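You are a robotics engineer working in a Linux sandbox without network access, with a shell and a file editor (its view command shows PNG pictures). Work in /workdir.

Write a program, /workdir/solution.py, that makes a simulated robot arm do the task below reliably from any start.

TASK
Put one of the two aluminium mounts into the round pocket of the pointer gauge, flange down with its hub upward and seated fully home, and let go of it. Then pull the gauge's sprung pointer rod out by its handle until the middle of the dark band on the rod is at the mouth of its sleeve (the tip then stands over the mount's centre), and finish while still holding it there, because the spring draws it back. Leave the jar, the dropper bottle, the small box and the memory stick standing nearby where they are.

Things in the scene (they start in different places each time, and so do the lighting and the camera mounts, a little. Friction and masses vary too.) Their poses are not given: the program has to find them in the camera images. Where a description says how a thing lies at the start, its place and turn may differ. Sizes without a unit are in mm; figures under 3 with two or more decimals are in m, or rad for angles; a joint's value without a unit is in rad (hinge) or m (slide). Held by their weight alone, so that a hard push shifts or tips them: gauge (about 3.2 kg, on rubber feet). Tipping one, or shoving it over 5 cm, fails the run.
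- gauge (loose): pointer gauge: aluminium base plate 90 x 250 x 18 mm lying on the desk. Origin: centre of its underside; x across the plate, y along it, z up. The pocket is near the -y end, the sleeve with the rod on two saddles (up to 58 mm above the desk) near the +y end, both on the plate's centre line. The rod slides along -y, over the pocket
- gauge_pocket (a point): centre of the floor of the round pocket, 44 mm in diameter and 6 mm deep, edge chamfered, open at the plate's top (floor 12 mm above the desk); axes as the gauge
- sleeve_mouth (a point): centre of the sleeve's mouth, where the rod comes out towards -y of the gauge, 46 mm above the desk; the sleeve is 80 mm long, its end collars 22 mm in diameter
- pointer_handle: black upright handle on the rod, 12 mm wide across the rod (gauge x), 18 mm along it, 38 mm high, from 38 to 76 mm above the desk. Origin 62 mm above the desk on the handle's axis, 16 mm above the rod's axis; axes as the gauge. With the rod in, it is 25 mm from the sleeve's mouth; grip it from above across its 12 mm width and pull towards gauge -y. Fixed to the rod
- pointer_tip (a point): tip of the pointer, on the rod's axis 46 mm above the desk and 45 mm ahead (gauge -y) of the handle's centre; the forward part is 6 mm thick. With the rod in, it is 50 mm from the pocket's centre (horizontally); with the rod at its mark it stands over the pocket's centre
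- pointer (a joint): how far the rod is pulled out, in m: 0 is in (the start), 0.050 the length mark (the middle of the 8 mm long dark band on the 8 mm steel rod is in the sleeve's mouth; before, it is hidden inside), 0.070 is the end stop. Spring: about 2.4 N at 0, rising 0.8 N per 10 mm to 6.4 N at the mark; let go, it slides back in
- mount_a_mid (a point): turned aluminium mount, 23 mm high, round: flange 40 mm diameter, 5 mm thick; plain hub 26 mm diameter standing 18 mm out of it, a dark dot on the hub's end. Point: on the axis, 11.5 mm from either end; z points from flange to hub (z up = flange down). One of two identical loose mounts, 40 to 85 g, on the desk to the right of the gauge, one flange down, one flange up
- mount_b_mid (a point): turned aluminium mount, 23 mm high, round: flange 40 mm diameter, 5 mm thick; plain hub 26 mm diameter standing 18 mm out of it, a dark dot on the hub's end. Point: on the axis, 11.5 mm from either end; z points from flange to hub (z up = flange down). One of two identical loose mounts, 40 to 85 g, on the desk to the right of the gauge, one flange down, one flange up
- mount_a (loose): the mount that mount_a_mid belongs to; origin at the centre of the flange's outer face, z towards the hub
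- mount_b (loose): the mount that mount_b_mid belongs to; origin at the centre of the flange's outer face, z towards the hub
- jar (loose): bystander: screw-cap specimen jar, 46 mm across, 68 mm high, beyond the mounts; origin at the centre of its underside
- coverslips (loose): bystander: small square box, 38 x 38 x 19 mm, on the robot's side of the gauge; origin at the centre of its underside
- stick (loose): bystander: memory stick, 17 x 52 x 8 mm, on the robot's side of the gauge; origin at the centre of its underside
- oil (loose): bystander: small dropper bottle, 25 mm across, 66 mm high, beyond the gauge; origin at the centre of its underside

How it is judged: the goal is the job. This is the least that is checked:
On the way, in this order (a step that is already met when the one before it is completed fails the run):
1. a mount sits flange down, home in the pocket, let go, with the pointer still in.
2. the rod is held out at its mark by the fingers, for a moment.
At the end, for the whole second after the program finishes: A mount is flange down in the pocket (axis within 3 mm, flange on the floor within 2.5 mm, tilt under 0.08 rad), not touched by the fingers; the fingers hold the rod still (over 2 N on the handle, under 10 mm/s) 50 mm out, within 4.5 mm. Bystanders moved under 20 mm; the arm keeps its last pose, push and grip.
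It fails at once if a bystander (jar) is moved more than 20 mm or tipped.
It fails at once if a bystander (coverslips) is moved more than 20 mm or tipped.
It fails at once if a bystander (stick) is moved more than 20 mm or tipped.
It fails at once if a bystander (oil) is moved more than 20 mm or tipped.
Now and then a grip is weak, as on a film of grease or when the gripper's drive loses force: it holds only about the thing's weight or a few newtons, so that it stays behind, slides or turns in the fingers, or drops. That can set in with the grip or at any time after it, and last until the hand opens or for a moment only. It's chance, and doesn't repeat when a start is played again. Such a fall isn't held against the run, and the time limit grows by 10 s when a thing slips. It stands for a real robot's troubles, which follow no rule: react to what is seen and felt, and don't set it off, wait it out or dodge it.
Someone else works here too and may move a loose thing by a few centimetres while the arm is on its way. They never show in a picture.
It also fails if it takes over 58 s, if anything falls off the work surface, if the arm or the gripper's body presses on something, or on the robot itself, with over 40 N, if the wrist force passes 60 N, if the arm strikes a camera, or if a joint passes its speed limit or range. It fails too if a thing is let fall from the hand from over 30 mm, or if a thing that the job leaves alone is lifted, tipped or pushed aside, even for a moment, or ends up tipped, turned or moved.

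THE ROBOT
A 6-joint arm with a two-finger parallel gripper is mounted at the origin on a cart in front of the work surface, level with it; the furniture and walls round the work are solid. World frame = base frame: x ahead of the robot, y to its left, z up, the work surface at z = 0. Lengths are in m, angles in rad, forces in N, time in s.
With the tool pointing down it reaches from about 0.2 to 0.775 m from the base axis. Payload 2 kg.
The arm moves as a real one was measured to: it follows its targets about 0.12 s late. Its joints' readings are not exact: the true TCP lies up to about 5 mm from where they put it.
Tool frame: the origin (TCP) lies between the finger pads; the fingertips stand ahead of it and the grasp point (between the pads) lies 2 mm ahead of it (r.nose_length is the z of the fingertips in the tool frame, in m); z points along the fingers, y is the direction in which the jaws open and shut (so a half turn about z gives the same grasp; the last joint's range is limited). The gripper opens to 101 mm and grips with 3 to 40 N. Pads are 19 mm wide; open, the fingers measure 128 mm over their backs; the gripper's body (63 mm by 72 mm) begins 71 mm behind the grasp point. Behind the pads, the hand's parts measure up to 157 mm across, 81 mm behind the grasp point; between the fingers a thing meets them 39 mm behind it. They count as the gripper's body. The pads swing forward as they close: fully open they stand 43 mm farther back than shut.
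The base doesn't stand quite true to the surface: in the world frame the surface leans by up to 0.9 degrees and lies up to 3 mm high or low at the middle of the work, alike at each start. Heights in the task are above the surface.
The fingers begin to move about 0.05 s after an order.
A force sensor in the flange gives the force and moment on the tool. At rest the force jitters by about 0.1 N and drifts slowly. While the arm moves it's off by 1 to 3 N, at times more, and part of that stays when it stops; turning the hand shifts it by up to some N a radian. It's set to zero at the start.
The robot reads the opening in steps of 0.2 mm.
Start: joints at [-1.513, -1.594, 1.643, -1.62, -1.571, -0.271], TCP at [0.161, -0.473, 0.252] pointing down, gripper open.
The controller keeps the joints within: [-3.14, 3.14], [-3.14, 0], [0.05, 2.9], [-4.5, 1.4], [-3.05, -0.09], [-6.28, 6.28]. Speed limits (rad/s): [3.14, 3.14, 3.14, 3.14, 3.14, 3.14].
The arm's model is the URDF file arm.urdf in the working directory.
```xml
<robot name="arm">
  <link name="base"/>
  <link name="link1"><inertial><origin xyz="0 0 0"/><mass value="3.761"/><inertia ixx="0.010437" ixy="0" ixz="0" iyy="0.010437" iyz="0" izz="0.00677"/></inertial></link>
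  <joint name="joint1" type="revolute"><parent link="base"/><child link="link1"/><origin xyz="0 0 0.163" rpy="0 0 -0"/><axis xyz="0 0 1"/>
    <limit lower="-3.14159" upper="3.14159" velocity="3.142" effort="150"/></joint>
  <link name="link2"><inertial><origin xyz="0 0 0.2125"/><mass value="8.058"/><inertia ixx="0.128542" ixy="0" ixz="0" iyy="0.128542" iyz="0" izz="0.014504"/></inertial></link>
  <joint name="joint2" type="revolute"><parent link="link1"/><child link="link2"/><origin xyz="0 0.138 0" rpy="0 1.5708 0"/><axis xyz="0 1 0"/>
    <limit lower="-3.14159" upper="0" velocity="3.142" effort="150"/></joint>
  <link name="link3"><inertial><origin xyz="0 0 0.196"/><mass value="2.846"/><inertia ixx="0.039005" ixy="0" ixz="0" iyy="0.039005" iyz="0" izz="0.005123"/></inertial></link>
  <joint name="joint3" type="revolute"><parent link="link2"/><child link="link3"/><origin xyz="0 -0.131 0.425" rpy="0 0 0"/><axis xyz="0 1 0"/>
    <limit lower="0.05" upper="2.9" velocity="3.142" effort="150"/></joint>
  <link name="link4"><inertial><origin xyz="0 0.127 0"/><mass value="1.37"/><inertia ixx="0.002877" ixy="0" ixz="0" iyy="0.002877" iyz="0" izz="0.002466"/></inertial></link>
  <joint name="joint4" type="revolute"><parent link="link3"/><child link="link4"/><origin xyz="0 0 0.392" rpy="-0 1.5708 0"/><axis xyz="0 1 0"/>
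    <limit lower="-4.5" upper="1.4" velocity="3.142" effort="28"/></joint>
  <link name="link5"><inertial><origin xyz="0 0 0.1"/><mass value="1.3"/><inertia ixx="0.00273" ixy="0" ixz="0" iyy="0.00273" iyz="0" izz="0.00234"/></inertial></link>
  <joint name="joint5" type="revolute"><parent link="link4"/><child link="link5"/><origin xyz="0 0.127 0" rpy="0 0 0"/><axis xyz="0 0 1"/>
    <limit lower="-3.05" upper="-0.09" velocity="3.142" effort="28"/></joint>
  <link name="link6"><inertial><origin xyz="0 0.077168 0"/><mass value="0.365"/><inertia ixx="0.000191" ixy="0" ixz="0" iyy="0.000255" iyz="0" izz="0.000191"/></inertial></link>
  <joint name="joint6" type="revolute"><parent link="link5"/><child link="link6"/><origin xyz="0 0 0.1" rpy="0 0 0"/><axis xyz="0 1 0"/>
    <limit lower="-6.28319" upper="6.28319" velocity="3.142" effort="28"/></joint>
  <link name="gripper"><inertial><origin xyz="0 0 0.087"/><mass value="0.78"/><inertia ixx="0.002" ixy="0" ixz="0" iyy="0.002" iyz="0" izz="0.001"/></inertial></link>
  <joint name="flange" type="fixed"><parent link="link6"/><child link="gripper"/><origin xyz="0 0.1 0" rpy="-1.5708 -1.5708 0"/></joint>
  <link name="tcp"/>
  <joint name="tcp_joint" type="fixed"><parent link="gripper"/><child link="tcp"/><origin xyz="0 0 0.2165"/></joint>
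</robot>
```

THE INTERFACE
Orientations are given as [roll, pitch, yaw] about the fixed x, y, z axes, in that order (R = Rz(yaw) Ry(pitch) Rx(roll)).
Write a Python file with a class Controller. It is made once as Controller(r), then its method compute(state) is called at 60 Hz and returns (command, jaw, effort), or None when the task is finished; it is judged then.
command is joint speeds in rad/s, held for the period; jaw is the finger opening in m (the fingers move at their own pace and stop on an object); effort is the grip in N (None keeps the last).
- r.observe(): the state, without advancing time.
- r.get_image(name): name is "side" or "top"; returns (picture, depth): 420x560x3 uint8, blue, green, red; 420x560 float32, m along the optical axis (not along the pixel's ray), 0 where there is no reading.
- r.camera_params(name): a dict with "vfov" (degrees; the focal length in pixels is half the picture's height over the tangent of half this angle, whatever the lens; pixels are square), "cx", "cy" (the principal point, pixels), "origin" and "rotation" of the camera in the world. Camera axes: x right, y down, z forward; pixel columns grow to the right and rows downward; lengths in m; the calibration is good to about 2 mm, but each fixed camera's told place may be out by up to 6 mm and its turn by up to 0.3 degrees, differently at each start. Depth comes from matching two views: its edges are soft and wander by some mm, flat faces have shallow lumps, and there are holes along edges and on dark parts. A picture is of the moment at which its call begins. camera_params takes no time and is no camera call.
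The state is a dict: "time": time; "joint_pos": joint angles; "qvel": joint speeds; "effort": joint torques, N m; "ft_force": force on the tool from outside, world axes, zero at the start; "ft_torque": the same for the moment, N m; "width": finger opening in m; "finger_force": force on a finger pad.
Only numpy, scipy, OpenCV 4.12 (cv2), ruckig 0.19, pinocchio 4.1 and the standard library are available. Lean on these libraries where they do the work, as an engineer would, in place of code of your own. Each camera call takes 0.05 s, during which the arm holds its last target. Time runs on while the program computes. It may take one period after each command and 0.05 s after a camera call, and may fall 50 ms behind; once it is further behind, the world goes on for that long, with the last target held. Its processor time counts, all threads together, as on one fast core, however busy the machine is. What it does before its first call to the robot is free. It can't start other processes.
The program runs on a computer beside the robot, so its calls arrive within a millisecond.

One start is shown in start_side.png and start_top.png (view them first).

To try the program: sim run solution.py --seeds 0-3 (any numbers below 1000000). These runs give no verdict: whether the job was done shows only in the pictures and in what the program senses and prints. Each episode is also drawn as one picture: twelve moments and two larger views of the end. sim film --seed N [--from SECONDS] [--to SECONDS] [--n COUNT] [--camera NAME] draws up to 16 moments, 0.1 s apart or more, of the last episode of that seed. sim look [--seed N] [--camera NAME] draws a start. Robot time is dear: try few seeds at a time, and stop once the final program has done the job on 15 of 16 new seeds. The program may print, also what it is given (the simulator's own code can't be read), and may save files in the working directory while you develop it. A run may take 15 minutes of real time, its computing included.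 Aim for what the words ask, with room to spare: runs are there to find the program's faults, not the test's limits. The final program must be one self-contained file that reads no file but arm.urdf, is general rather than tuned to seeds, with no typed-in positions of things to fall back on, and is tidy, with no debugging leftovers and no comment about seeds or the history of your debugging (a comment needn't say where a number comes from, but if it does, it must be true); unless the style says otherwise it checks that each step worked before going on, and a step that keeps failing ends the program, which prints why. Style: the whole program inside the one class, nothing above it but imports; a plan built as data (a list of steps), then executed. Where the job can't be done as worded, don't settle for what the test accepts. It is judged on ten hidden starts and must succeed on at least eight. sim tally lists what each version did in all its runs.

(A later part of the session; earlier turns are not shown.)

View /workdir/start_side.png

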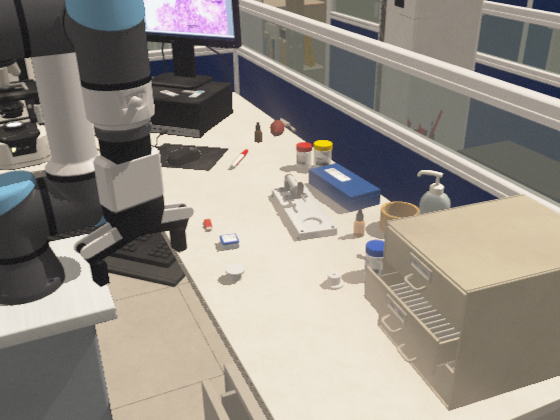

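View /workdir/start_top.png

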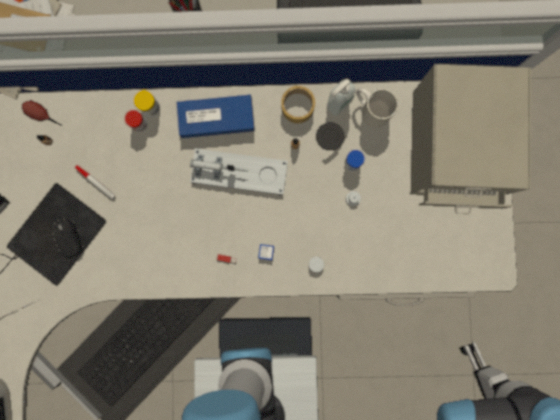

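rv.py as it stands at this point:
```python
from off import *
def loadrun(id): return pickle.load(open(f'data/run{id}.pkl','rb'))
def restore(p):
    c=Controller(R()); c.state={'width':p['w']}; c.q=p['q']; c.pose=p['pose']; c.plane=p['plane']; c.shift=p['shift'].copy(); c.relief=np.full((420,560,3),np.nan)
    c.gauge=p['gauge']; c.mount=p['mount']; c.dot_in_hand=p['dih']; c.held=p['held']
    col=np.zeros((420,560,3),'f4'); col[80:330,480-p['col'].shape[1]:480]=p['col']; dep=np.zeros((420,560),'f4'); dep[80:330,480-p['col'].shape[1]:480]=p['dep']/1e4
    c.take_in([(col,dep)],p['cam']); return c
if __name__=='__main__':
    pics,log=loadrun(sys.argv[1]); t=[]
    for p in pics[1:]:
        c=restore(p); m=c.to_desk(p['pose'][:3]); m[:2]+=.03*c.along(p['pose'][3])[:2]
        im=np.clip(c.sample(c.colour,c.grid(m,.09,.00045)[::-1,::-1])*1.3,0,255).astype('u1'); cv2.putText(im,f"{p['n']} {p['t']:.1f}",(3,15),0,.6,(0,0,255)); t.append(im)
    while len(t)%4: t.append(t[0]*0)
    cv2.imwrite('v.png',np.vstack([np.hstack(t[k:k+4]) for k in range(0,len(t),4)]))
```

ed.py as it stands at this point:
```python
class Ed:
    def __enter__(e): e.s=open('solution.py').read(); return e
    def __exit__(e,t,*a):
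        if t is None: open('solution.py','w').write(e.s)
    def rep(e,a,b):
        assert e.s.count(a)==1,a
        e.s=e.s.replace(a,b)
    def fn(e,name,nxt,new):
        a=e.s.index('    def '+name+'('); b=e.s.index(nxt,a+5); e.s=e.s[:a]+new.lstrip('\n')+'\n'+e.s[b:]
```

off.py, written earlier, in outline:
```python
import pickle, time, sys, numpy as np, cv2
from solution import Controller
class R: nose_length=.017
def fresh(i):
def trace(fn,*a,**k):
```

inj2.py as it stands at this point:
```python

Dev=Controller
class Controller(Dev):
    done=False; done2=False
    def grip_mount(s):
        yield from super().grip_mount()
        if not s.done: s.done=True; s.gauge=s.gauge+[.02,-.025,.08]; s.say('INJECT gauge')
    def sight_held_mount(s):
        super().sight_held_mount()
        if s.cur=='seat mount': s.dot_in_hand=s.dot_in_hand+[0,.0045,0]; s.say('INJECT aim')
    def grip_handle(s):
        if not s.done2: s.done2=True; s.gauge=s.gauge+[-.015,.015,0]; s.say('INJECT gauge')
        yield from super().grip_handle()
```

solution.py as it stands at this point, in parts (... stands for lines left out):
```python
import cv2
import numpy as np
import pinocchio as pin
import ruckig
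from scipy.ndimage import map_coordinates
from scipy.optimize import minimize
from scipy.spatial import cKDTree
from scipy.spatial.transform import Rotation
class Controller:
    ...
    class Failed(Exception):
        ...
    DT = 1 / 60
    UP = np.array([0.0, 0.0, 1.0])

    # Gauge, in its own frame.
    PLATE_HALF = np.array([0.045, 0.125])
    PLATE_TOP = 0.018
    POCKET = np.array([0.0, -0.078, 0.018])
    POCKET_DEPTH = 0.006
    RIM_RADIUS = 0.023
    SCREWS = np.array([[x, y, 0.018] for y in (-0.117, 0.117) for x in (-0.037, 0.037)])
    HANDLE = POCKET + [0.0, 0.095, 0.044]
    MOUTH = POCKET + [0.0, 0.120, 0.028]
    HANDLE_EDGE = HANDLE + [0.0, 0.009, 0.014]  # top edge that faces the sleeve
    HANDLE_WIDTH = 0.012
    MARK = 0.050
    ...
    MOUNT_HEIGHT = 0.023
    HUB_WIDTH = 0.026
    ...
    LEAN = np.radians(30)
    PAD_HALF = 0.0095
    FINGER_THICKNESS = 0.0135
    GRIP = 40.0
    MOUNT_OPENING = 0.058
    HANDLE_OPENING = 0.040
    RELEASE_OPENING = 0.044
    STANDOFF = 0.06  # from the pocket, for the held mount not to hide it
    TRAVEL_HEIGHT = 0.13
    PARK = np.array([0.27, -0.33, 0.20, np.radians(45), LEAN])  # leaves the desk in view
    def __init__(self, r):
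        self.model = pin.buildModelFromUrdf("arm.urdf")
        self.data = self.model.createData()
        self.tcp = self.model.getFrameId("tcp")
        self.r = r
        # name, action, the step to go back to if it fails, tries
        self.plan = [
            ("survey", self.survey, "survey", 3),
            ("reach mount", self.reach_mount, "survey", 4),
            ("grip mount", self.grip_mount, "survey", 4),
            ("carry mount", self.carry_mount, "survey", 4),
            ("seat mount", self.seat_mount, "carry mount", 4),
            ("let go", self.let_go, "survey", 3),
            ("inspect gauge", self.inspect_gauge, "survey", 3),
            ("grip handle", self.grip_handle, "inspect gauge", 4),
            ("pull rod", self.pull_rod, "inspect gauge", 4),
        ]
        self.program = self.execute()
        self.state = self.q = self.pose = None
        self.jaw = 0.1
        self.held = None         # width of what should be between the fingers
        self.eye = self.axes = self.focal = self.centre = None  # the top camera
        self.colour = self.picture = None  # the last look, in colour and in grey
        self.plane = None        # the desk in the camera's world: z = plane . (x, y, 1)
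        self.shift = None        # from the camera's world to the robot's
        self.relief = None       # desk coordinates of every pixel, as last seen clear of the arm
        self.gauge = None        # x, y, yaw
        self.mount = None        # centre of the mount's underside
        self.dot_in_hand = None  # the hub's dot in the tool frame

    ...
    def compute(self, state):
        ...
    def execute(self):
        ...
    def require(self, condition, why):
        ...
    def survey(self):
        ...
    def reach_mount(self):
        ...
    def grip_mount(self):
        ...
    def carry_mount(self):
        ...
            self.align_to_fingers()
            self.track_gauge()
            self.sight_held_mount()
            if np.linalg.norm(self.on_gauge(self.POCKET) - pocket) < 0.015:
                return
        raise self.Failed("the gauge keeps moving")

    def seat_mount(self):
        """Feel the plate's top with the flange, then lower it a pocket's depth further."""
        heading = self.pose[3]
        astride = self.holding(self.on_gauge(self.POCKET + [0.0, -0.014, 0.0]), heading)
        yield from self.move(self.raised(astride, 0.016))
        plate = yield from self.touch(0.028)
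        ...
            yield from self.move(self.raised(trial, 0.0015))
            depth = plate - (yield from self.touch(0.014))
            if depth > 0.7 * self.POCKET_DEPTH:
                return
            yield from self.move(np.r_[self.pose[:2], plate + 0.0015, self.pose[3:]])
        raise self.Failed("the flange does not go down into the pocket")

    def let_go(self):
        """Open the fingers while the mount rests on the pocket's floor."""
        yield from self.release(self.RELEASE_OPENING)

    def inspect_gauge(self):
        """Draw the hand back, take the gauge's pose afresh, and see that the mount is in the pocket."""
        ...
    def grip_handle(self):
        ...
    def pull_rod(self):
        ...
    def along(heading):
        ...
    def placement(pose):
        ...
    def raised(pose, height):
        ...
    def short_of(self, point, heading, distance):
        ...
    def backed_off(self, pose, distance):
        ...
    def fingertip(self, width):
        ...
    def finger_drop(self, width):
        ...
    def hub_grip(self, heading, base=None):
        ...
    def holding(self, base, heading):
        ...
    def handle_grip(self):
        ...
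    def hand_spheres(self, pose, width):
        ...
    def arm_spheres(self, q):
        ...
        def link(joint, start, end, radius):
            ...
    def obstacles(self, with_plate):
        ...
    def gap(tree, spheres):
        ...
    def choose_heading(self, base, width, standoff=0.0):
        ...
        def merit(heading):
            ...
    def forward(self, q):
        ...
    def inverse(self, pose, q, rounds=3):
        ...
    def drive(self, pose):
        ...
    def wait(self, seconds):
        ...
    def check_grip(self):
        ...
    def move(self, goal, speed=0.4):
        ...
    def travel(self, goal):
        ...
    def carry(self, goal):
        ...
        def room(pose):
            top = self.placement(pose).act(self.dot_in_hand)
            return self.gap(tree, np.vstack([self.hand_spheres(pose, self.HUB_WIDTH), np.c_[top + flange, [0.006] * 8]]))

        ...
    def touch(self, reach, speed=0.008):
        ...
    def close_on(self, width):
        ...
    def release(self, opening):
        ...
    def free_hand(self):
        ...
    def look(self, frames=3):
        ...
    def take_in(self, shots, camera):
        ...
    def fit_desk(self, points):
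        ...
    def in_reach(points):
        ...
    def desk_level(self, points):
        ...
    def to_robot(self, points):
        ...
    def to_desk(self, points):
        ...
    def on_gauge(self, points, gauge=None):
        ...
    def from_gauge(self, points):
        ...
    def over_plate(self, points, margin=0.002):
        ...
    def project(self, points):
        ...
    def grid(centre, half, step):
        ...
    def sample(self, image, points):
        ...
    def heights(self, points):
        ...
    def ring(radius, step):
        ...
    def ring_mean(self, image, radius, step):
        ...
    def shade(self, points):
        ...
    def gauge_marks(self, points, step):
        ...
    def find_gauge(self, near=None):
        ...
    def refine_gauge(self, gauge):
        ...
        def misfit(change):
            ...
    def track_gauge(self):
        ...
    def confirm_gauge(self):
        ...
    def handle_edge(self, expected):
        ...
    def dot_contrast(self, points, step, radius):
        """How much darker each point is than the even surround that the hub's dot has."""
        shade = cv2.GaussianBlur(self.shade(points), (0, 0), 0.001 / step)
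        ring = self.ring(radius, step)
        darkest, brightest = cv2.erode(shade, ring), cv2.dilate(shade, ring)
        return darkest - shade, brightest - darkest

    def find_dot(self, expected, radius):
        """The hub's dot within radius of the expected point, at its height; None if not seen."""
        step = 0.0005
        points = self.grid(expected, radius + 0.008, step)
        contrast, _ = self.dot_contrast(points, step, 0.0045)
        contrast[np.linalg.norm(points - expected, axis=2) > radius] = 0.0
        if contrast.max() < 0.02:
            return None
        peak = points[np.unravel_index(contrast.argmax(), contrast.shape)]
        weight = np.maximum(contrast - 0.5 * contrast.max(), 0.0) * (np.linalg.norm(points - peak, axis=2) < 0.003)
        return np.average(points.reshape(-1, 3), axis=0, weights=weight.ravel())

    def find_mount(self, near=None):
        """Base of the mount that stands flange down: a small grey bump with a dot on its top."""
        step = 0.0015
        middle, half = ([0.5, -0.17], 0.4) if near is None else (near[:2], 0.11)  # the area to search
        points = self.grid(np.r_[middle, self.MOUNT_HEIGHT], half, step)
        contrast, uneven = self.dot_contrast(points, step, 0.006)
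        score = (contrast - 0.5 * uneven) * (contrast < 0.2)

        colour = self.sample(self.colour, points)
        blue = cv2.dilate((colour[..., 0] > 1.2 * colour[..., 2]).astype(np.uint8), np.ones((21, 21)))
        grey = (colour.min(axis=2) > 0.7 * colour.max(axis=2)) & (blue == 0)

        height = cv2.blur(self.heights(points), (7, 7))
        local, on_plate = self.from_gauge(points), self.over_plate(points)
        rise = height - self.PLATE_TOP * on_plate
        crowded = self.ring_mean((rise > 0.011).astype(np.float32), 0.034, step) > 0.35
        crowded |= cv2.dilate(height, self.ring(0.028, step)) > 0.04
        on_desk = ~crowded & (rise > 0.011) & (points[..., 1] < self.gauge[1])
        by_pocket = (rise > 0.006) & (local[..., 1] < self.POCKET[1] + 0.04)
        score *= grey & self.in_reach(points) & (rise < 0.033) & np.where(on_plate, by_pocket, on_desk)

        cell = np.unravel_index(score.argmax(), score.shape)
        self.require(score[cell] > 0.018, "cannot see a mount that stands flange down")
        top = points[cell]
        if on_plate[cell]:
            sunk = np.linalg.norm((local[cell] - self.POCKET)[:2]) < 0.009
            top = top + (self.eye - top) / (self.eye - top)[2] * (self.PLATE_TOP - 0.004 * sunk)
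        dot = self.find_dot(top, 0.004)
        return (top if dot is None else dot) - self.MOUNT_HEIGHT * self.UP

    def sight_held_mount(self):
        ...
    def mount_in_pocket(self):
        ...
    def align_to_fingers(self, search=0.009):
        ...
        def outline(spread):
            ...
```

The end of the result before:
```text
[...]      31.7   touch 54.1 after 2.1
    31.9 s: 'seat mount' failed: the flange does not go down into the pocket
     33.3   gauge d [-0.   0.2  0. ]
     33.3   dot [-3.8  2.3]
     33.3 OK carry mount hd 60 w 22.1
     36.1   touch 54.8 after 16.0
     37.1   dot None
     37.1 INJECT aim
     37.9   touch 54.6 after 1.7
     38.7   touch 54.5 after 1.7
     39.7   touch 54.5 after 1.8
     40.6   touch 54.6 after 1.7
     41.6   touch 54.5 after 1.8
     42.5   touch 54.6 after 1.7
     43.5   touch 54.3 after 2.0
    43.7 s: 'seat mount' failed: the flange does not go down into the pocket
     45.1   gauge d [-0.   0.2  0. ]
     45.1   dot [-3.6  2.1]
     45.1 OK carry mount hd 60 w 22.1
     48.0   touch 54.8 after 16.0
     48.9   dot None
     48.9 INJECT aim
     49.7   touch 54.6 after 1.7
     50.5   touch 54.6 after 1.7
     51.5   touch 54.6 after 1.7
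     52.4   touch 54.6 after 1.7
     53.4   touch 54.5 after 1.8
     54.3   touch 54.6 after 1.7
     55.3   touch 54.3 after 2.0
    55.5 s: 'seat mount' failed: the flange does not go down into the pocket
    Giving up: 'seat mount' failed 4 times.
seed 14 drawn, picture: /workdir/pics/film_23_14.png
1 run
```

```bash
cd /workdir; python3 -c "
from rv import *
np.set_printoptions(suppress=True,linewidth=200,precision=1)
p,l=loadrun(40885); l[:,1:7]*=1e3; l[:,[10,12]]*=1e3
print(l[(l[:,0]>7)&(l[:,0]<9.3)][::4])
pickle.dump((p[:9],l),open('data/runX.pkl','wb'))"; python3 rv.py X; rm data/runX.pkl; sim film --seed 14 --from 7.2 --to 12.6 --n 12 --camera side
```

View /workdir/v.png

```text
[[   7.   442.4 -216.9   31.6  442.4 -216.9   31.6    0.8    1.    -0.1   35.2    0.    30. ]
 [   7.1  442.4 -216.9   31.6  442.4 -216.9   31.6    0.8    1.     0.2   30.5    0.    25.3]
 [   7.1  442.4 -216.9   31.6  442.4 -216.9   31.6    1.8    0.7    0.6   25.9    0.2   18.5]
 [   7.2  442.4 -216.9   31.7  442.6 -217.    31.9   -0.1    0.9    8.4   23.2   35.     5.2]
 [   7.3  442.4 -216.9   31.8  442.6 -217.    32.     1.     0.6    5.    23.2   34.7    0. ]
 [   7.3  442.4 -216.9   31.8  442.6 -217.    32.     1.     0.7    3.7   23.1   34.9    0. ]
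 [   7.4  442.4 -216.9   31.8  442.6 -217.    32.     1.8    0.5    3.1   23.1   35.     0. ]
 [   7.5  442.4 -216.9   32.8  442.6 -217.    32.     1.6    0.6    2.5   23.1   35.     0. ]
 [   7.5  442.4 -216.9   37.2  442.4 -216.9   32.2    0.7    0.8   -1.2   23.1   35.4    0. ]
 [   7.6  442.4 -216.9   45.6  442.3 -216.7   34.1    0.5    1.5   -1.9   23.1   35.4    0. ]
 [   7.7  442.4 -216.9   55.4  442.2 -216.7   39.2    0.5    1.3   -1.9   23.1   35.4    0. ]
 [   7.7  442.4 -216.9   63.6  442.3 -216.8   47.1    0.9    1.2   -1.3   23.1   35.4    0. ]
 [   7.8  442.4 -216.9   67.9  442.4 -216.9   55.8    0.9    1.6   -0.3   23.1   35.4    0. ]
 [   7.9  442.4 -216.9   68.8  442.5 -217.1   62.7    0.2    1.2    0.5   23.1   35.4    0. ]
 [   7.9  442.6 -216.7   68.8  442.5 -217.1   66.6    1.2    1.3    0.2   23.1   35.4    0. ]
 [   8.   445.  -214.4   68.8  442.5 -216.9   68.1    0.8    1.6   -0.    23.1   35.4    0. ]
 [   8.1  451.7 -208.3   68.8  443.5 -216.    68.5    0.3    0.9   -0.3   23.1   35.4    0. ]
 [   8.1  462.8 -198.    68.8  447.1 -212.8   68.7    0.5    0.6   -0.4   23.1   35.4    0. ]
 [   8.2  477.9 -184.    68.8  454.4 -206.1   68.7   -0.3    0.3   -0.8   23.1   35.4    0. ]
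 [   8.3  494.5 -168.6   68.8  465.8 -195.7   68.6    0.7    0.3    0.3   23.1   35.4    0. ]
 [   8.3  511.2 -153.2   68.8  480.3 -182.5   68.7    1.3    1.2   -0.3   23.1   35.4    0. ]
 [   8.4  527.8 -137.8   68.8  496.3 -167.8   68.7   -0.2   -0.    -0.2   23.1   35.4    0. ]
 [   8.5  544.5 -122.3   68.8  512.7 -152.6   68.7    0.4    1.1    0.1   23.1   35.4    0. ]
 [   8.5  560.7 -107.3   68.8  529.3 -137.2   68.7    0.3   -0.3   -1.1   23.1   35.4    0. ]
 [   8.6  574.   -95.    68.8  545.7 -121.9   68.7    0.4    1.1   -1.4   23.1   35.4    0. ]
 [   8.7  583.   -86.7   68.8  560.9 -107.7   68.7    1.9    0.9   -1.    23.1   35.4    0. ]
 [   8.7  587.5  -82.5   68.8  573.1  -96.1   68.7    3.1    1.7   -0.4   23.1   35.4    0. ]
 [   8.8  588.5  -81.6   68.8  581.4  -88.1   68.7    2.1    1.5    0.    23.1   35.4    0. ]
 [   8.9  588.5  -81.5   68.8  585.8  -83.8   68.7    1.7    1.5   -0.7   24.4   14.8    0. ]
 [   8.9  588.5  -81.5   68.8  587.6  -82.2   68.7    0.5    1.1   -0.6   24.9    4.7    0. ]
 [   9.   588.5  -81.5   68.8  588.1  -81.7   68.7    1.     0.9   -0.5   22.1   42.1    0. ]
 [   9.1  588.5  -81.5   68.8  588.3  -81.6   68.7    1.     1.1   -0.6   22.1   42.1    0. ]
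 [   9.3  588.5  -81.5   68.8  588.5  -81.5   68.7    0.7    0.8   -0.2   22.1   42.1    0. ]]
picture: /workdir/pics/part_1_14.png
```

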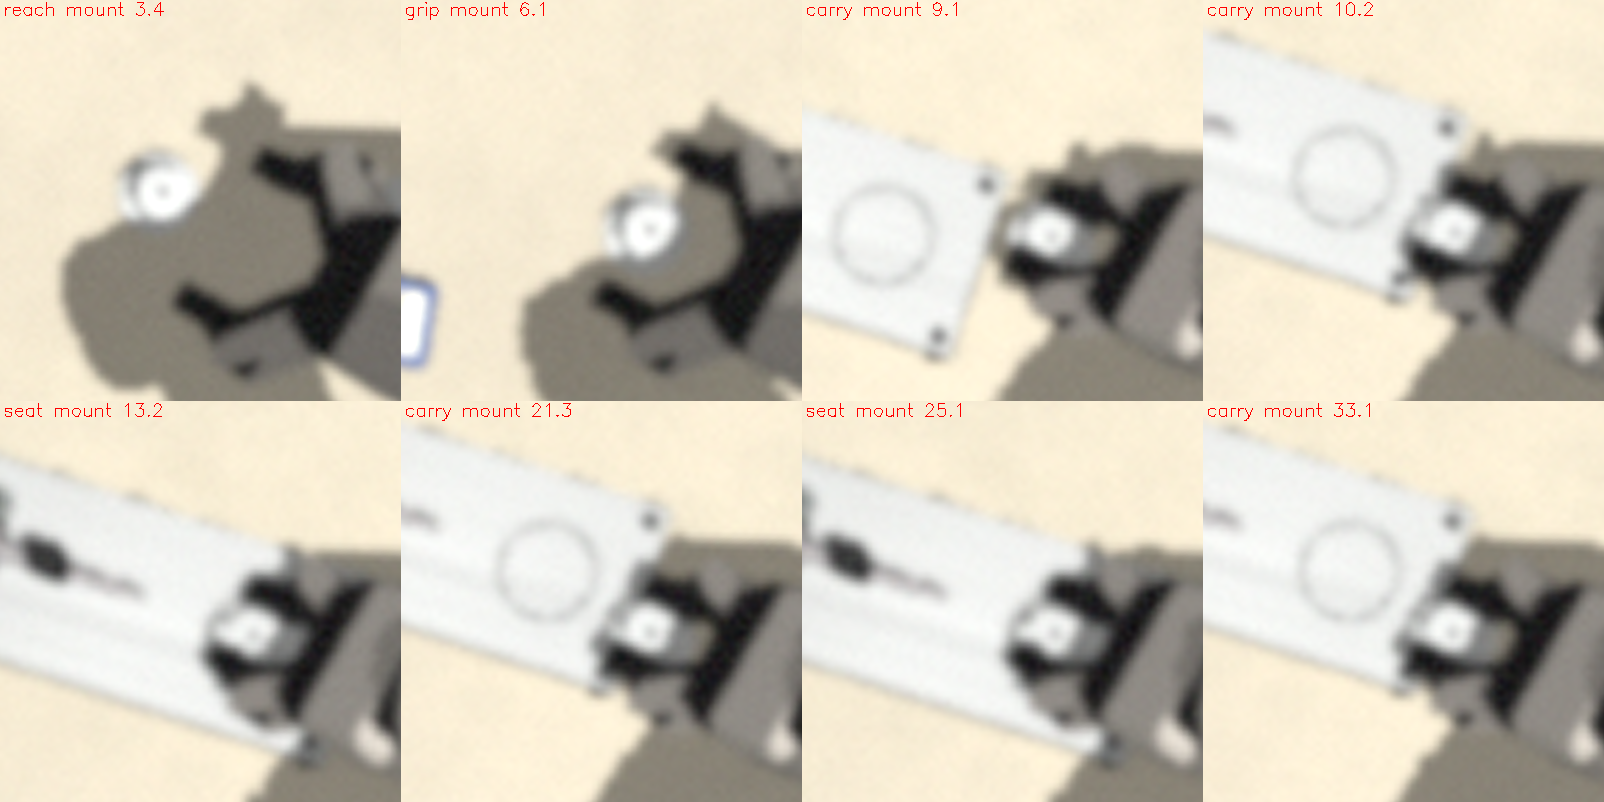

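```bash
cd /workdir; cat > t5.py <<'E'
from rv import *
import glob
def pair(c,pts,step,rad):
    sh=cv2.GaussianBlur(c.shade(pts),(0,0),.001/step); out=[]
    for a in np.radians(range(0,180,30)):
        i,j=np.rint(rad/step*np.array([np.cos(a),np.sin(a)])).astype(int); out.append(np.roll(sh,(i,j),(0,1))+np.roll(sh,(-i,-j),(0,1)))
    return np.min(out,0)/2-sh
res=[]
for f in sorted(glob.glob('data/run*.pkl')):
    for p in pickle.load(open(f,'rb'))[0][:7]:
        if p['held']==.026:
            c=restore(p); c.align_to_fingers(); e=c.to_desk(c.placement(c.pose).act(c.dot_in_hand)); pts=c.grid(e,.015,.0005); m=np.linalg.norm(pts-e,axis=2)<.007; o=[]
            for r in (c.dot_contrast(pts,.0005,.0045)[0],pair(c,pts,.0005,.003),pair(c,pts,.0005,.004)):
                r=r*m; ij=np.unravel_index(r.argmax(),r.shape); d=pts[ij]-e; far=r*(np.linalg.norm(pts-pts[ij],axis=2)>.003)
                o.append(f"{r.max():.3f}/{far.max():.3f} ({d[0]*1e3:4.1f},{d[1]*1e3:4.1f})")
            print(f[8:-4],p['n'][:5],*o,sep='   ')
E
python3 t5.py
```

```text
40685   carry   0.029/-0.000 ( 1.0, 0.5)   0.033/0.008 ( 0.5, 0.5)   0.043/0.021 ( 1.0, 1.0)
40685   seat    0.011/0.000 (-0.5,-1.0)   0.019/0.006 ( 0.0, 0.0)   0.021/-0.000 ( 0.0, 0.0)
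40809   carry   0.061/-0.000 (-0.5, 0.0)   0.038/0.005 (-0.5, 0.0)   0.059/0.009 (-0.5, 0.0)
40885   carry   -0.000/-0.000 (-15.0,-15.0)   0.026/0.002 ( 0.0,-0.5)   0.032/-0.000 ( 0.0, 0.0)
40885   carry   -0.000/-0.000 (-15.0,-15.0)   0.031/-0.000 (-1.0,-0.5)   0.042/-0.000 (-1.0,-0.5)
40885   seat    -0.000/-0.000 (-15.0,-15.0)   0.029/0.000 (-1.0, 0.5)   0.038/-0.000 (-0.5, 0.5)
40885   carry   0.022/-0.000 (-4.0, 2.0)   0.041/-0.000 (-4.0, 2.0)   0.059/-0.000 (-4.0, 2.0)
40926   carry   0.062/-0.000 ( 0.0, 0.5)   0.038/0.006 ( 0.0, 0.5)   0.061/0.017 ( 0.0, 0.0)
40926   seat    0.067/0.000 ( 0.0, 0.5)   0.041/0.012 ( 0.0, 0.0)   0.063/0.021 ( 0.0, 0.0)
41003   carry   0.065/-0.000 ( 2.0, 0.0)   0.043/0.007 ( 1.5, 0.5)   0.068/0.013 ( 2.0, 0.5)
41003   seat    0.069/0.000 (-0.5, 1.0)   0.043/0.013 (-1.0, 1.0)   0.070/0.026 (-1.5, 1.0)
41386   carry   0.062/-0.000 ( 0.5,-0.5)   0.041/0.008 ( 0.5,-0.5)   0.062/0.014 ( 0.5,-1.0)
41704   carry   0.047/-0.000 ( 0.0,-0.5)   0.031/0.005 (-0.5,-0.5)   0.046/0.010 ( 0.0, 0.0)
41704   seat    0.051/-0.000 (-0.5, 0.0)   0.033/0.009 (-0.5,-0.5)   0.052/0.014 (-0.5, 0.0)
41893   carry   0.047/-0.000 (-1.0, 0.0)   0.043/0.009 (-1.0, 0.5)   0.062/0.024 (-1.0, 0.0)
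41893   seat    0.055/-0.000 (-1.0,-1.0)   0.038/0.010 (-1.0,-0.5)   0.058/0.018 (-0.5,-0.5)
42189   carry   0.026/-0.000 (-0.5,-1.5)   0.034/0.007 (-0.5,-1.5)   0.047/0.009 (-0.5,-1.5)
42189   seat    0.032/-0.000 (-0.5,-1.0)   0.032/0.009 (-0.5,-1.0)   0.046/0.013 (-0.5,-1.0)
43251   carry   0.047/-0.000 ( 0.5,-0.5)   0.044/0.005 ( 0.5,-0.5)   0.052/0.013 ( 0.5,-0.5)
43251   seat    0.022/-0.000 ( 1.0,-0.5)   0.033/0.008 ( 0.5,-0.5)   0.042/0.016 ( 0.5,-0.5)
43276   carry   0.061/-0.000 (-0.5,-0.5)   0.040/0.011 (-0.5,-0.5)   0.060/0.020 (-0.5,-0.5)
43276   seat    0.087/0.000 (-1.0, 0.0)   0.057/0.012 (-1.5, 0.0)   0.086/0.015 (-1.0, 0.0)
43291   carry   0.073/-0.000 (-1.0,-1.5)   0.049/0.005 (-1.0,-1.5)   0.073/0.011 (-1.0,-1.5)
43381   carry   0.079/-0.000 ( 1.5, 0.5)   0.051/0.010 ( 1.5, 0.5)   0.078/0.016 ( 1.5, 0.5)
43381   seat    0.067/0.000 (-0.5, 2.0)   0.045/0.014 (-0.5, 2.5)   0.069/0.012 (-0.5, 2.0)
43416   carry   0.058/-0.000 ( 2.0, 1.5)   0.040/0.007 ( 1.5, 1.5)   0.057/0.012 ( 2.0, 2.0)
43416   seat    0.110/0.000 (-1.5, 1.0)   0.070/0.006 (-1.5, 1.0)   0.106/0.017 (-1.5, 1.0)
43468   carry   0.073/-0.000 (-0.5,-0.5)   0.050/0.004 ( 0.0,-0.5)   0.075/0.011 ( 0.0,-0.5)
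43468   seat    0.054/0.000 (-1.0, 0.5)   0.035/0.006 (-1.0, 0.5)   0.055/0.011 (-1.0, 0.5)
```

```bash
cd /workdir; python3 - <<'E'
from ed import Ed
with Ed() as e:
    e.rep('''            ("seat mount", self.seat_mount, "carry mount", 4),
''','''            ("feel plate", self.feel_plate, "carry mount", 3),
            ("seat mount", self.seat_mount, "survey", 3),
''')
    e.fn('seat_mount','    def let_go','''
    def feel_plate(self):
        """Find the plate's top with the flange, then hold the mount just over the pocket and sight it."""
        heading = self.pose[3]
        astride = self.holding(self.on_gauge(self.ASTRIDE), heading)
        yield from self.move(self.raised(astride, 0.016))
        surprise = (yield from self.touch(0.028)) - astride[2]
        # The desk's height is known to a few mm; any more means the mount has slid in the fingers.
        slide = surprise - np.clip(surprise, -0.003, 0.003)
        self.shift[2] += surprise - slide
        self.dot_in_hand -= slide * self.placement(self.pose).rotation[2]
        yield from self.move(self.raised(self.pose, 0.002))
        yield from self.move(self.raised(self.holding(self.on_gauge(self.POCKET), heading), 0.002))
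        yield from self.look()
        self.confirm_gauge()
        self.align_to_fingers()
        self.sight_held_mount()

    def seat_mount(self):
        """Lower the flange a pocket's depth below the plate's top, trying round the centre if it catches."""
        heading = self.pose[3]
        centre = self.holding(self.on_gauge(self.POCKET), heading)
        clear = centre[2] + 0.0015
        around = [0.0028 * self.along(heading + turn) for turn in np.radians([0, 180, 60, 240, 120, 300])]
        for offset in [np.zeros(3)] + around:
            yield from self.move(np.r_[centre[:2] + offset[:2], clear, centre[3:]])
            depth = centre[2] - (yield from self.touch(0.014))
            if depth > 0.7 * self.POCKET_DEPTH:
                return
            yield from self.move(np.r_[self.pose[:2], clear, self.pose[3:]])
        yield from self.move(self.raised(self.holding(self.on_gauge(self.ASTRIDE), heading), 0.002))
        raise self.Failed("the flange does not go down into the pocket")
''')
    e.rep("    POCKET_DEPTH =","    ASTRIDE = POCKET + [0.0, -0.014, 0.0]  # a flange put here stands level on the pocket's rim\n    POCKET_DEPTH =")
    e.fn('dot_contrast','    def find_mount','''
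    def find_dot(self, expected, radius):
        """The hub's dot within radius of the expected point, at its height; None if not seen."""
        step = 0.0005
        points = self.grid(expected, radius + 0.008, step)
        shade = cv2.GaussianBlur(self.shade(points), (0, 0), 0.001 / step)
        # A dot is darker than the mean of its opposite neighbours whichever way; a shadow's edge is not.
        arms = [np.rint(0.003 / step * self.along(turn)[:2]).astype(int) for turn in np.radians(range(0, 180, 30))]
        pairs = [np.roll(shade, arm, (0, 1)) + np.roll(shade, -arm, (0, 1)) for arm in arms]
        contrast = (np.min(pairs, axis=0) / 2 - shade) * (np.linalg.norm(points - expected, axis=2) < radius)
        if contrast.max() < 0.018:
            return None
        peak = points[np.unravel_index(contrast.argmax(), contrast.shape)]
        weight = np.maximum(contrast - 0.5 * contrast.max(), 0.0) * (np.linalg.norm(points - peak, axis=2) < 0.003)
        return np.average(points.reshape(-1, 3), axis=0, weights=weight.ravel())
''')
    e.rep('''        contrast, uneven = self.dot_contrast(points, step, 0.006)
        score = (contrast - 0.5 * uneven) * (contrast < 0.2)
''','''        shade = cv2.GaussianBlur(self.shade(points), (0, 0), 0.001 / step)
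        darkest, brightest = cv2.erode(shade, self.ring(0.006, step)), cv2.dilate(shade, self.ring(0.006, step))
        # The dot is faint, unlike a screw, and its surround is even.
        score = (darkest - shade - 0.5 * (brightest - darkest)) * (darkest - shade < 0.2)
''')
E
awk 'length>120{print FNR": "$0}' solution.py
cat > inj2.py <<'E'

Dev=Controller
class Controller(Dev):
    n=0; done2=False
    def seat_mount(s):
        s.n+=1
        if s.n==1: s.dot_in_hand=s.dot_in_hand+[0,.0075,0]; s.say('INJECT aim, beyond the search')
        yield from super().seat_mount()
    def grip_handle(s):
        if not s.done2: s.done2=True; s.gauge=s.gauge+[-.015,.015,0]; s.say('INJECT gauge')
        yield from super().grip_handle()
E
cat solution.py devtail.py inj2.py > inj_g.py; sim run inj_g.py --seeds 14 | grep -v shift
```

```text
440:             return self.gap(tree, np.vstack([self.hand_spheres(pose, self.HUB_WIDTH), np.c_[top + flange, [0.006] * 8]]))
seed 14: ran (50.28 s, 0.66 s of it while the program computed)
  peaks (forces smoothed over 0.04 s; joint_speed as a share of its limit): {'wrist_N': 11.49, 'joint_speed': 0.46}
  printed:
    ID 40885
      0.4 OK survey hd -71 w 100.1 gauge [ 0.6163  0.0817 -0.3173] mount [ 0.4414 -0.2065  0.    ]
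      3.5 OK reach mount hd 60 w 58.0
      5.5   touch 15.6 after 7.5
      6.3   dot [0.2 0.2]
      7.4 OK grip mount hd 60 w 23.1
      9.3   gauge d [-0.   0.2  2.8]
      9.3   dot [-0.6 -1.5]
      9.3 OK carry mount hd 60 w 23.4
     12.6   touch 45.5 after 19.1
     13.6   dot [1.4 3.7]
     13.6 OK feel plate hd 60 w 23.8
     13.6 INJECT aim, beyond the search
     14.3   touch 45.7 after 1.2
     15.1   touch 45.6 after 1.3
     16.0   touch 45.6 after 1.3
     16.9   touch 45.8 after 1.2
     17.8   touch 45.5 after 1.5
     18.6   touch 45.7 after 1.3
     19.6   touch 45.5 after 1.5
    20.1 s: 'seat mount' failed: the flange does not go down into the pocket
     20.9   touch 45.8 after 1.7
     23.9   gauge d [ 0.  -0.   0.4]
     23.9 OK survey hd 45 w 44.1 gauge [ 0.6164  0.0817 -0.3168] mount [ 0.5821 -0.002   0.018 ]
     26.2 OK reach mount hd 60 w 58.0
     28.2   touch 33.3 after 8.2
     29.0   dot [0.1 0.2]
     30.1 OK grip mount hd 60 w 23.1
     31.5   gauge d [0.  0.2 2.4]
     31.5   dot [-0.4 -0. ]
     31.5 OK carry mount hd 60 w 23.1
     34.3   touch 49.6 after 15.7
     35.3   dot [0.8 1.1]
     35.3 OK feel plate hd 60 w 23.1
     36.6   touch 43.6 after 7.4
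     36.6 OK seat mount hd 60 w 23.1
     36.8 OK let go hd 60 w 42.8
     38.5   gauge d [-0.3  0.2 -0.4]
     38.5   dot [-0.9 -0.4]
     38.5 OK inspect gauge hd 60 w 44.1 gauge [ 0.6164  0.0817 -0.3168] mount [ 0.5822 -0.0018  0.018 ]
     38.5 INJECT gauge
    40.3 s: 'grip handle' failed: the gauge has been moved
     42.3   gauge d [ 14.5 -15.3  -1.7]
     42.3   dot [-0.3 -0.3]
     42.3 OK inspect gauge hd 72 w 44.1 gauge [ 0.6159  0.0814 -0.3185] mount [ 0.5822 -0.0018  0.018 ]
     46.0 OK grip handle hd 72 w 10.6
     46.5   rod 1.3
     48.2   rod 49.3
     49.0   rod 50.7
     49.0 OK pull rod hd 72 w 10.4
    49.0 s: mount seated, rod held at its mark.
seed 14 drawn, picture: /workdir/pics/film_24_14.png
1 run
```

```bash
cd /workdir; python3 - <<'E'
from ed import Ed
with Ed() as e:
    e.rep('''            top = self.placement(pose).act(self.dot_in_hand)
            return self.gap(tree, np.vstack([self.hand_spheres(pose, self.HUB_WIDTH), np.c_[top + flange, [0.006] * 8]]))
''','''            mount = np.c_[self.placement(pose).act(self.dot_in_hand) + flange, np.full(len(flange), 0.006)]
            return self.gap(tree, np.vstack([self.hand_spheres(pose, self.HUB_WIDTH), mount]))
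''')
E
sim run solution.py --seeds 100-107
```

```text
seed 100: ran (24.0 s, 0.32 s of it while the program computed)
  peaks (forces smoothed over 0.04 s; joint_speed as a share of its limit): {'wrist_N': 9.91, 'joint_speed': 0.36}
  printed:
    22.7 s: mount seated, rod held at its mark.
seed 101: ran (24.11 s, 0.39 s of it while the program computed)
  peaks (forces smoothed over 0.04 s; joint_speed as a share of its limit): {'wrist_N': 14.61, 'joint_speed': 0.38}
  printed:
    22.8 s: mount seated, rod held at its mark.
seed 102: ran (25.24 s, 0.36 s of it while the program computed)
  peaks (forces smoothed over 0.04 s; joint_speed as a share of its limit): {'wrist_N': 8.34, 'joint_speed': 0.43}; upsets: ['mount_a was moved 26 mm at 1.9 s']
  printed:
    23.9 s: mount seated, rod held at its mark.
seed 103: ran (28.92 s, 0.42 s of it while the program computed)
  peaks (forces smoothed over 0.04 s; joint_speed as a share of its limit): {'wrist_N': 7.93, 'joint_speed': 0.74}; upsets: ['mount_a was moved 18 mm at 1.7 s']
  printed:
    3.2 s: 'reach mount' failed: cannot see a mount that stands flange down
    27.6 s: mount seated, rod held at its mark.
seed 104: ran (24.85 s, 0.37 s of it while the program computed)
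  peaks (forces smoothed over 0.04 s; joint_speed as a share of its limit): {'wrist_N': 16.74, 'joint_speed': 0.46}
  printed:
    23.6 s: mount seated, rod held at its mark.
seed 105: ran (26.4 s, 0.38 s of it while the program computed)
  peaks (forces smoothed over 0.04 s; joint_speed as a share of its limit): {'wrist_N': 7.29, 'joint_speed': 0.42}; upsets: ['mount_a was moved 29 mm at 1.8 s']
  printed:
    25.1 s: mount seated, rod held at its mark.
seed 106: ran (26.15 s, 0.37 s of it while the program computed)
  peaks (forces smoothed over 0.04 s; joint_speed as a share of its limit): {'wrist_N': 7.1, 'joint_speed': 0.57}
  printed:
    0.4 s: 'survey' failed: cannot see a mount that stands flange down
    24.9 s: mount seated, rod held at its mark.
seed 107: ran (24.16 s, 0.28 s of it while the program computed)
  peaks (forces smoothed over 0.04 s; joint_speed as a share of its limit): {'wrist_N': 8.09, 'joint_speed': 0.44}
  printed:
    22.9 s: mount seated, rod held at its mark.
seed 100 drawn, picture: /workdir/pics/film_32_100.png
seed 101 drawn, picture: /workdir/pics/film_32_101.png
seed 102 drawn, picture: /workdir/pics/film_32_102.png
seed 103 drawn, picture: /workdir/pics/film_32_103.png
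seed 104 drawn, picture: /workdir/pics/film_32_104.png
seed 105 drawn, picture: /workdir/pics/film_32_105.png
seed 106 drawn, picture: /workdir/pics/film_32_106.png
seed 107 drawn, picture: /workdir/pics/film_32_107.png
8 run
```

```bash
cd /workdir; cat > mont.py <<'E'
import cv2,sys,glob,numpy as np
t=[]
for s in sys.argv[1:]:
    im=cv2.imread(sorted(glob.glob(f'pics/film_*_{s}.png'))[-1]); a=im[675+90:675+320,150:420]; b=im[675+120:675+350,600+180:600+450]
    x=cv2.resize(np.hstack([a,b]),None,fx=1.7,fy=1.7,interpolation=cv2.INTER_CUBIC); cv2.putText(x,s,(5,25),0,.9,(0,0,255),2); t.append(x)
cv2.imwrite('v.png',np.vstack([np.hstack(t[k:k+2]) for k in range(0,len(t),2)]))
E
python3 mont.py $(seq 100 107); sim look --seed 106 --camera top
```

View /workdir/v.png

View /workdir/pics/film_32_103.png

```text
picture: /workdir/pics/look_1.png
```

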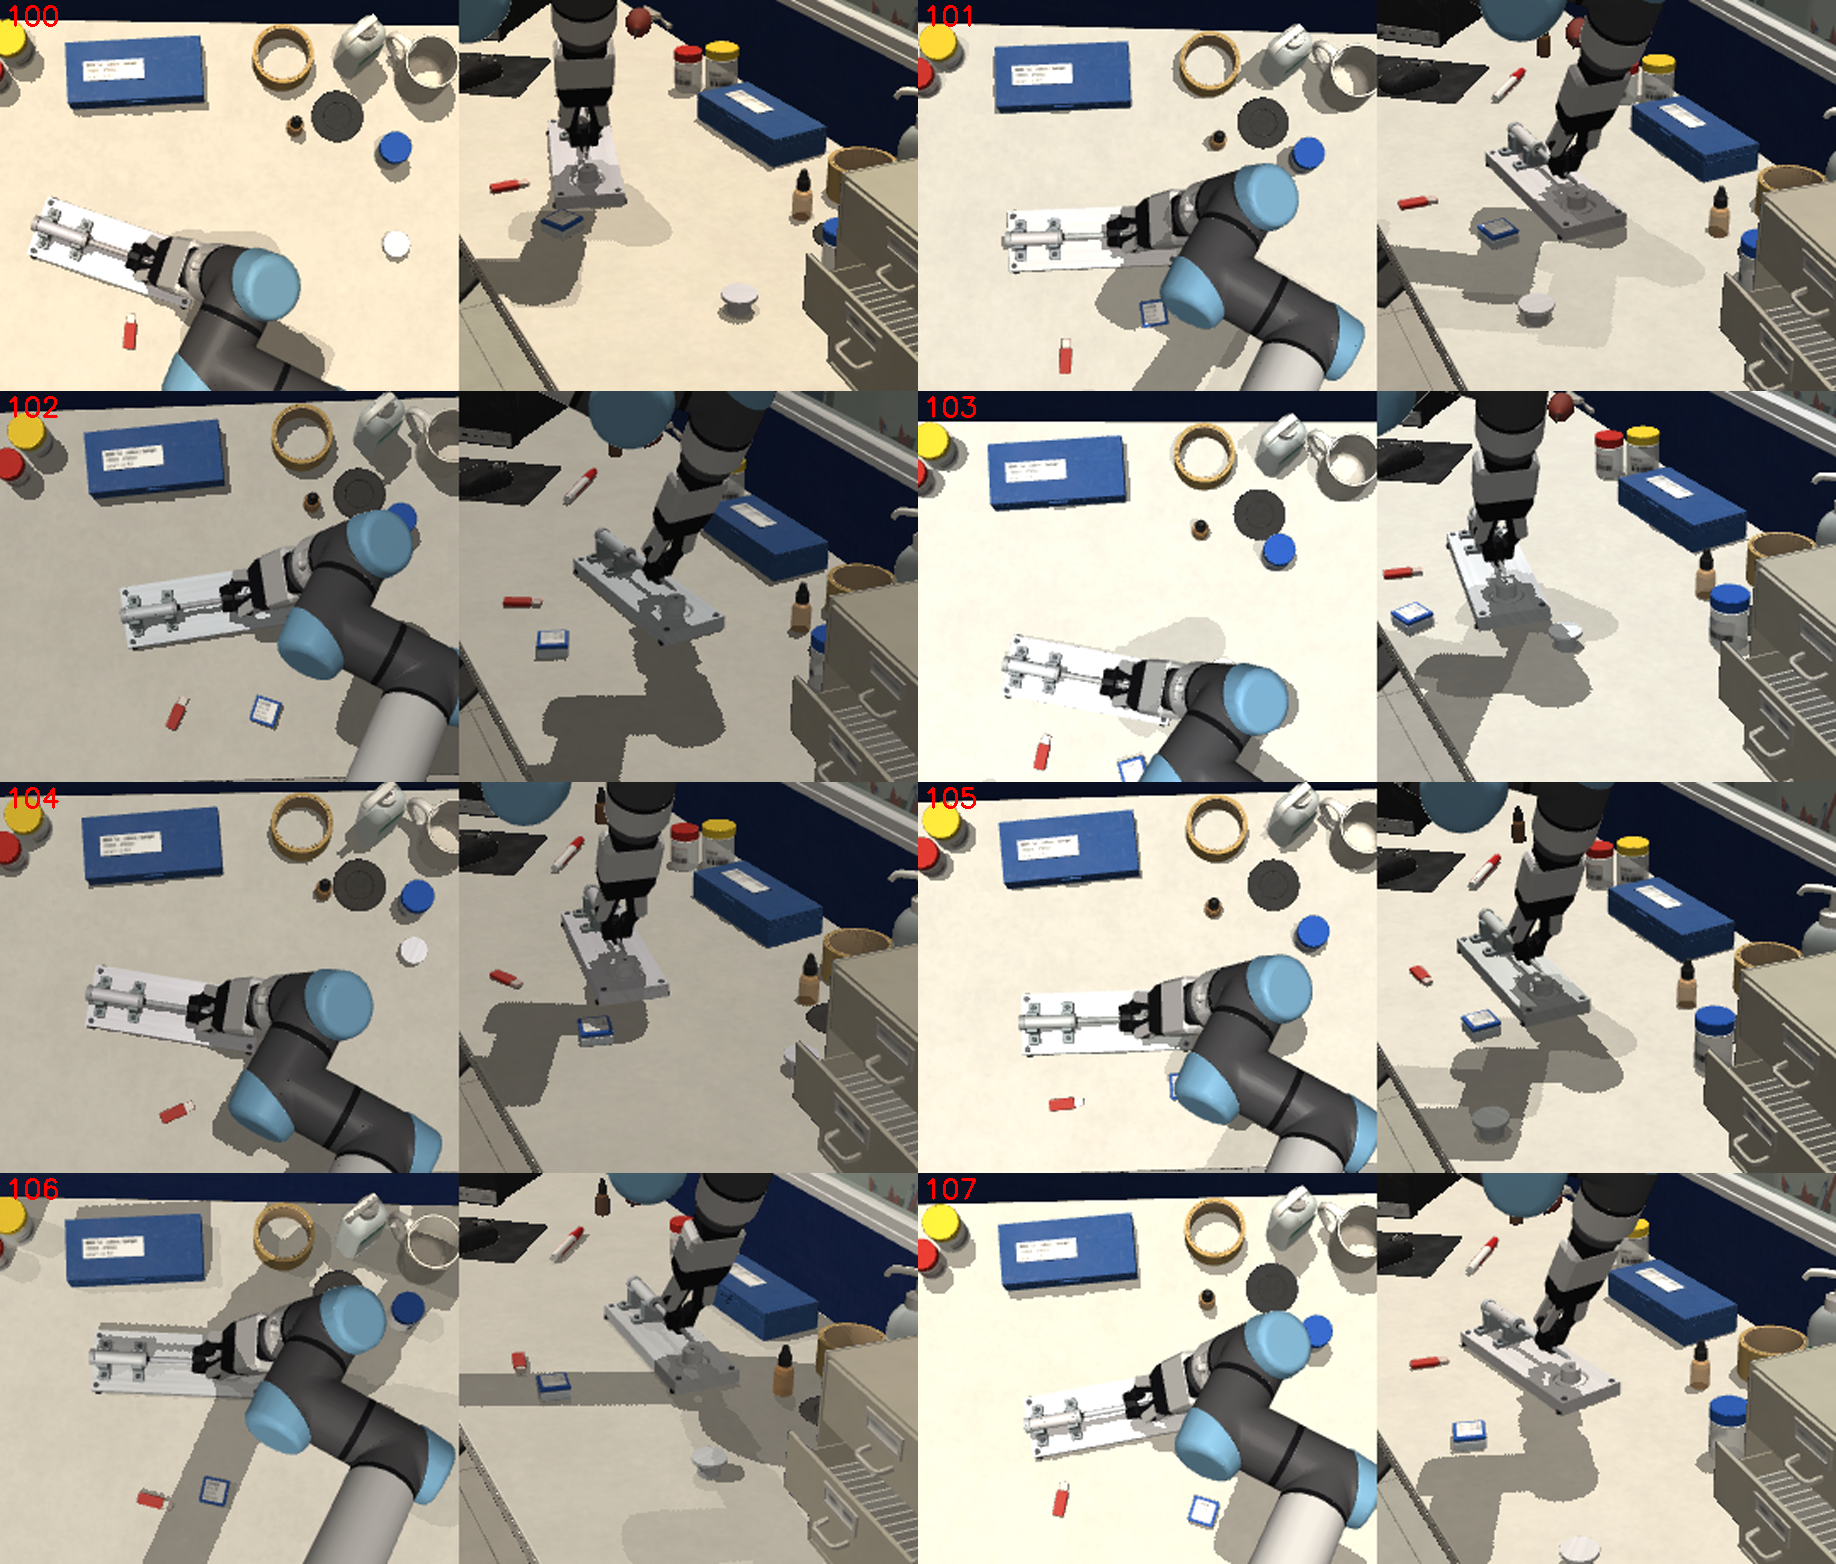

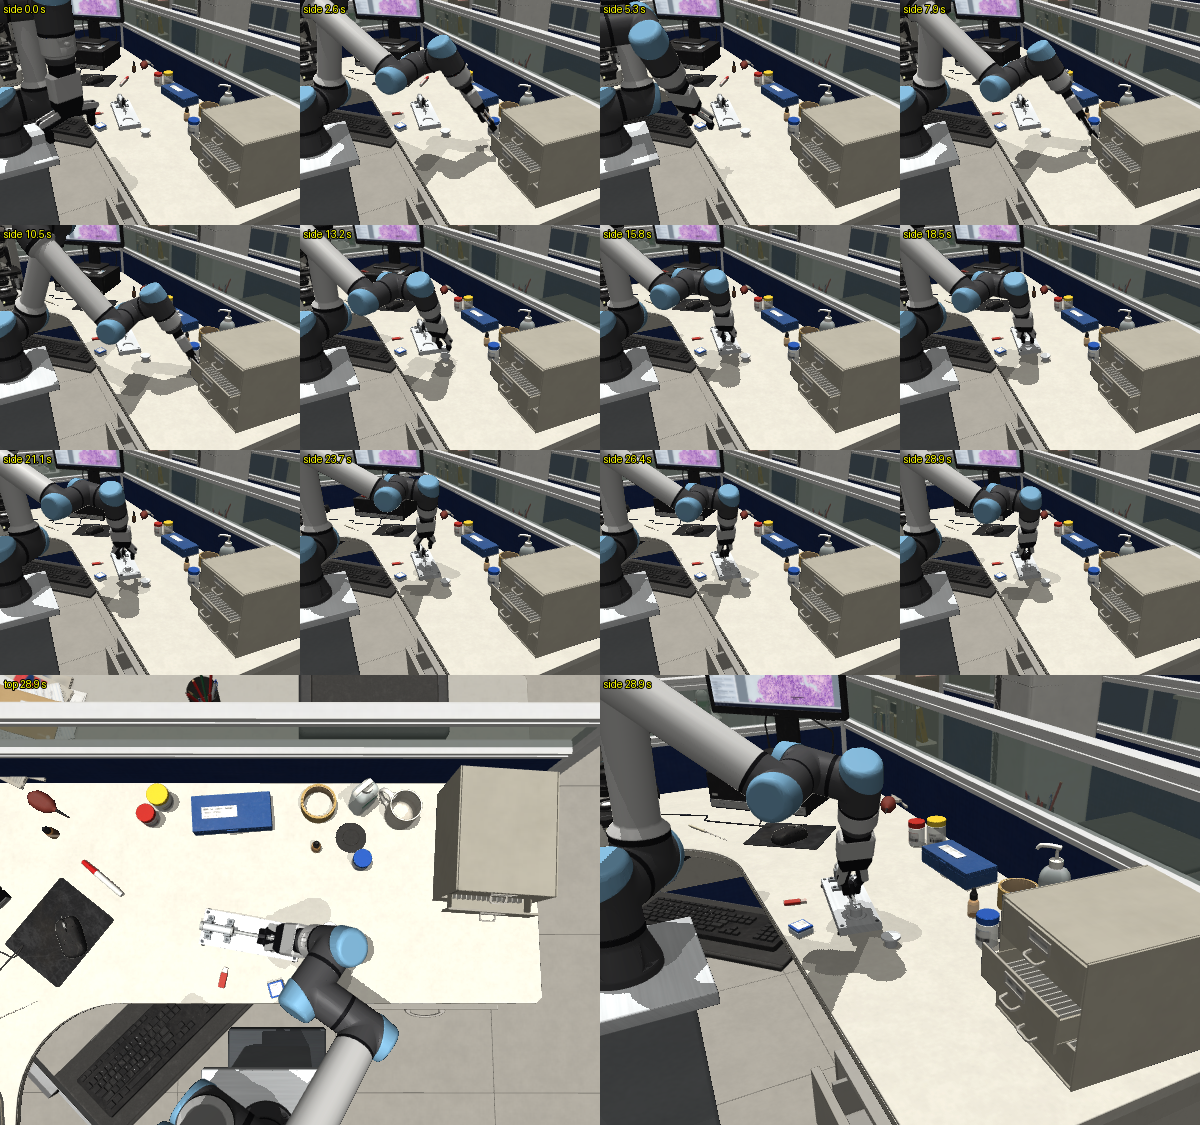

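```bash
cd /workdir; cat > spd.py <<'E'
from off import *
import itertools
q0=np.array([-1.513,-1.594,1.643,-1.62,-1.571,-0.271]); p0=np.r_[.161,-.473,.252,-1.242,0]
c=Controller(R()); c.state={'ft_force':np.zeros(3),'width':.05}
def go(g,**k): return max(np.abs(v).max() for v in c.move(np.array(g),**k))/np.pi
w={}
for x,y,h in itertools.product((.33,.48,.64),(-.42,-.28,-.12),(-15,30,75,105)):
    c.q=q0.copy(); c.pose=p0.copy(); g=[x,y,.13,np.radians(h),c.LEAN]
    for n,v in (('out',go(g)),('park',go(c.PARK)),('back',go(g))): w.setdefault(n,[]).append((round(v,2),x,y,h))
for n in w: print(n,sorted(w[n])[-4:])
E
python3 spd.py
```

View /workdir/pics/look_1.png

```text
out [(np.float64(0.53), 0.33, -0.28, 30), (np.float64(0.54), 0.33, -0.42, 30), (np.float64(0.54), 0.64, -0.42, 75), (np.float64(7.74), 0.64, -0.42, 105)]
park [(np.float64(0.89), 0.64, -0.12, -15), (np.float64(0.94), 0.48, -0.28, -15), (np.float64(1.16), 0.48, -0.12, -15), (np.float64(7.65), 0.64, -0.42, 105)]
back [(np.float64(0.89), 0.64, -0.12, -15), (np.float64(0.94), 0.48, -0.28, -15), (np.float64(1.16), 0.48, -0.12, -15), (np.float64(11.01), 0.64, -0.42, 105)]
```

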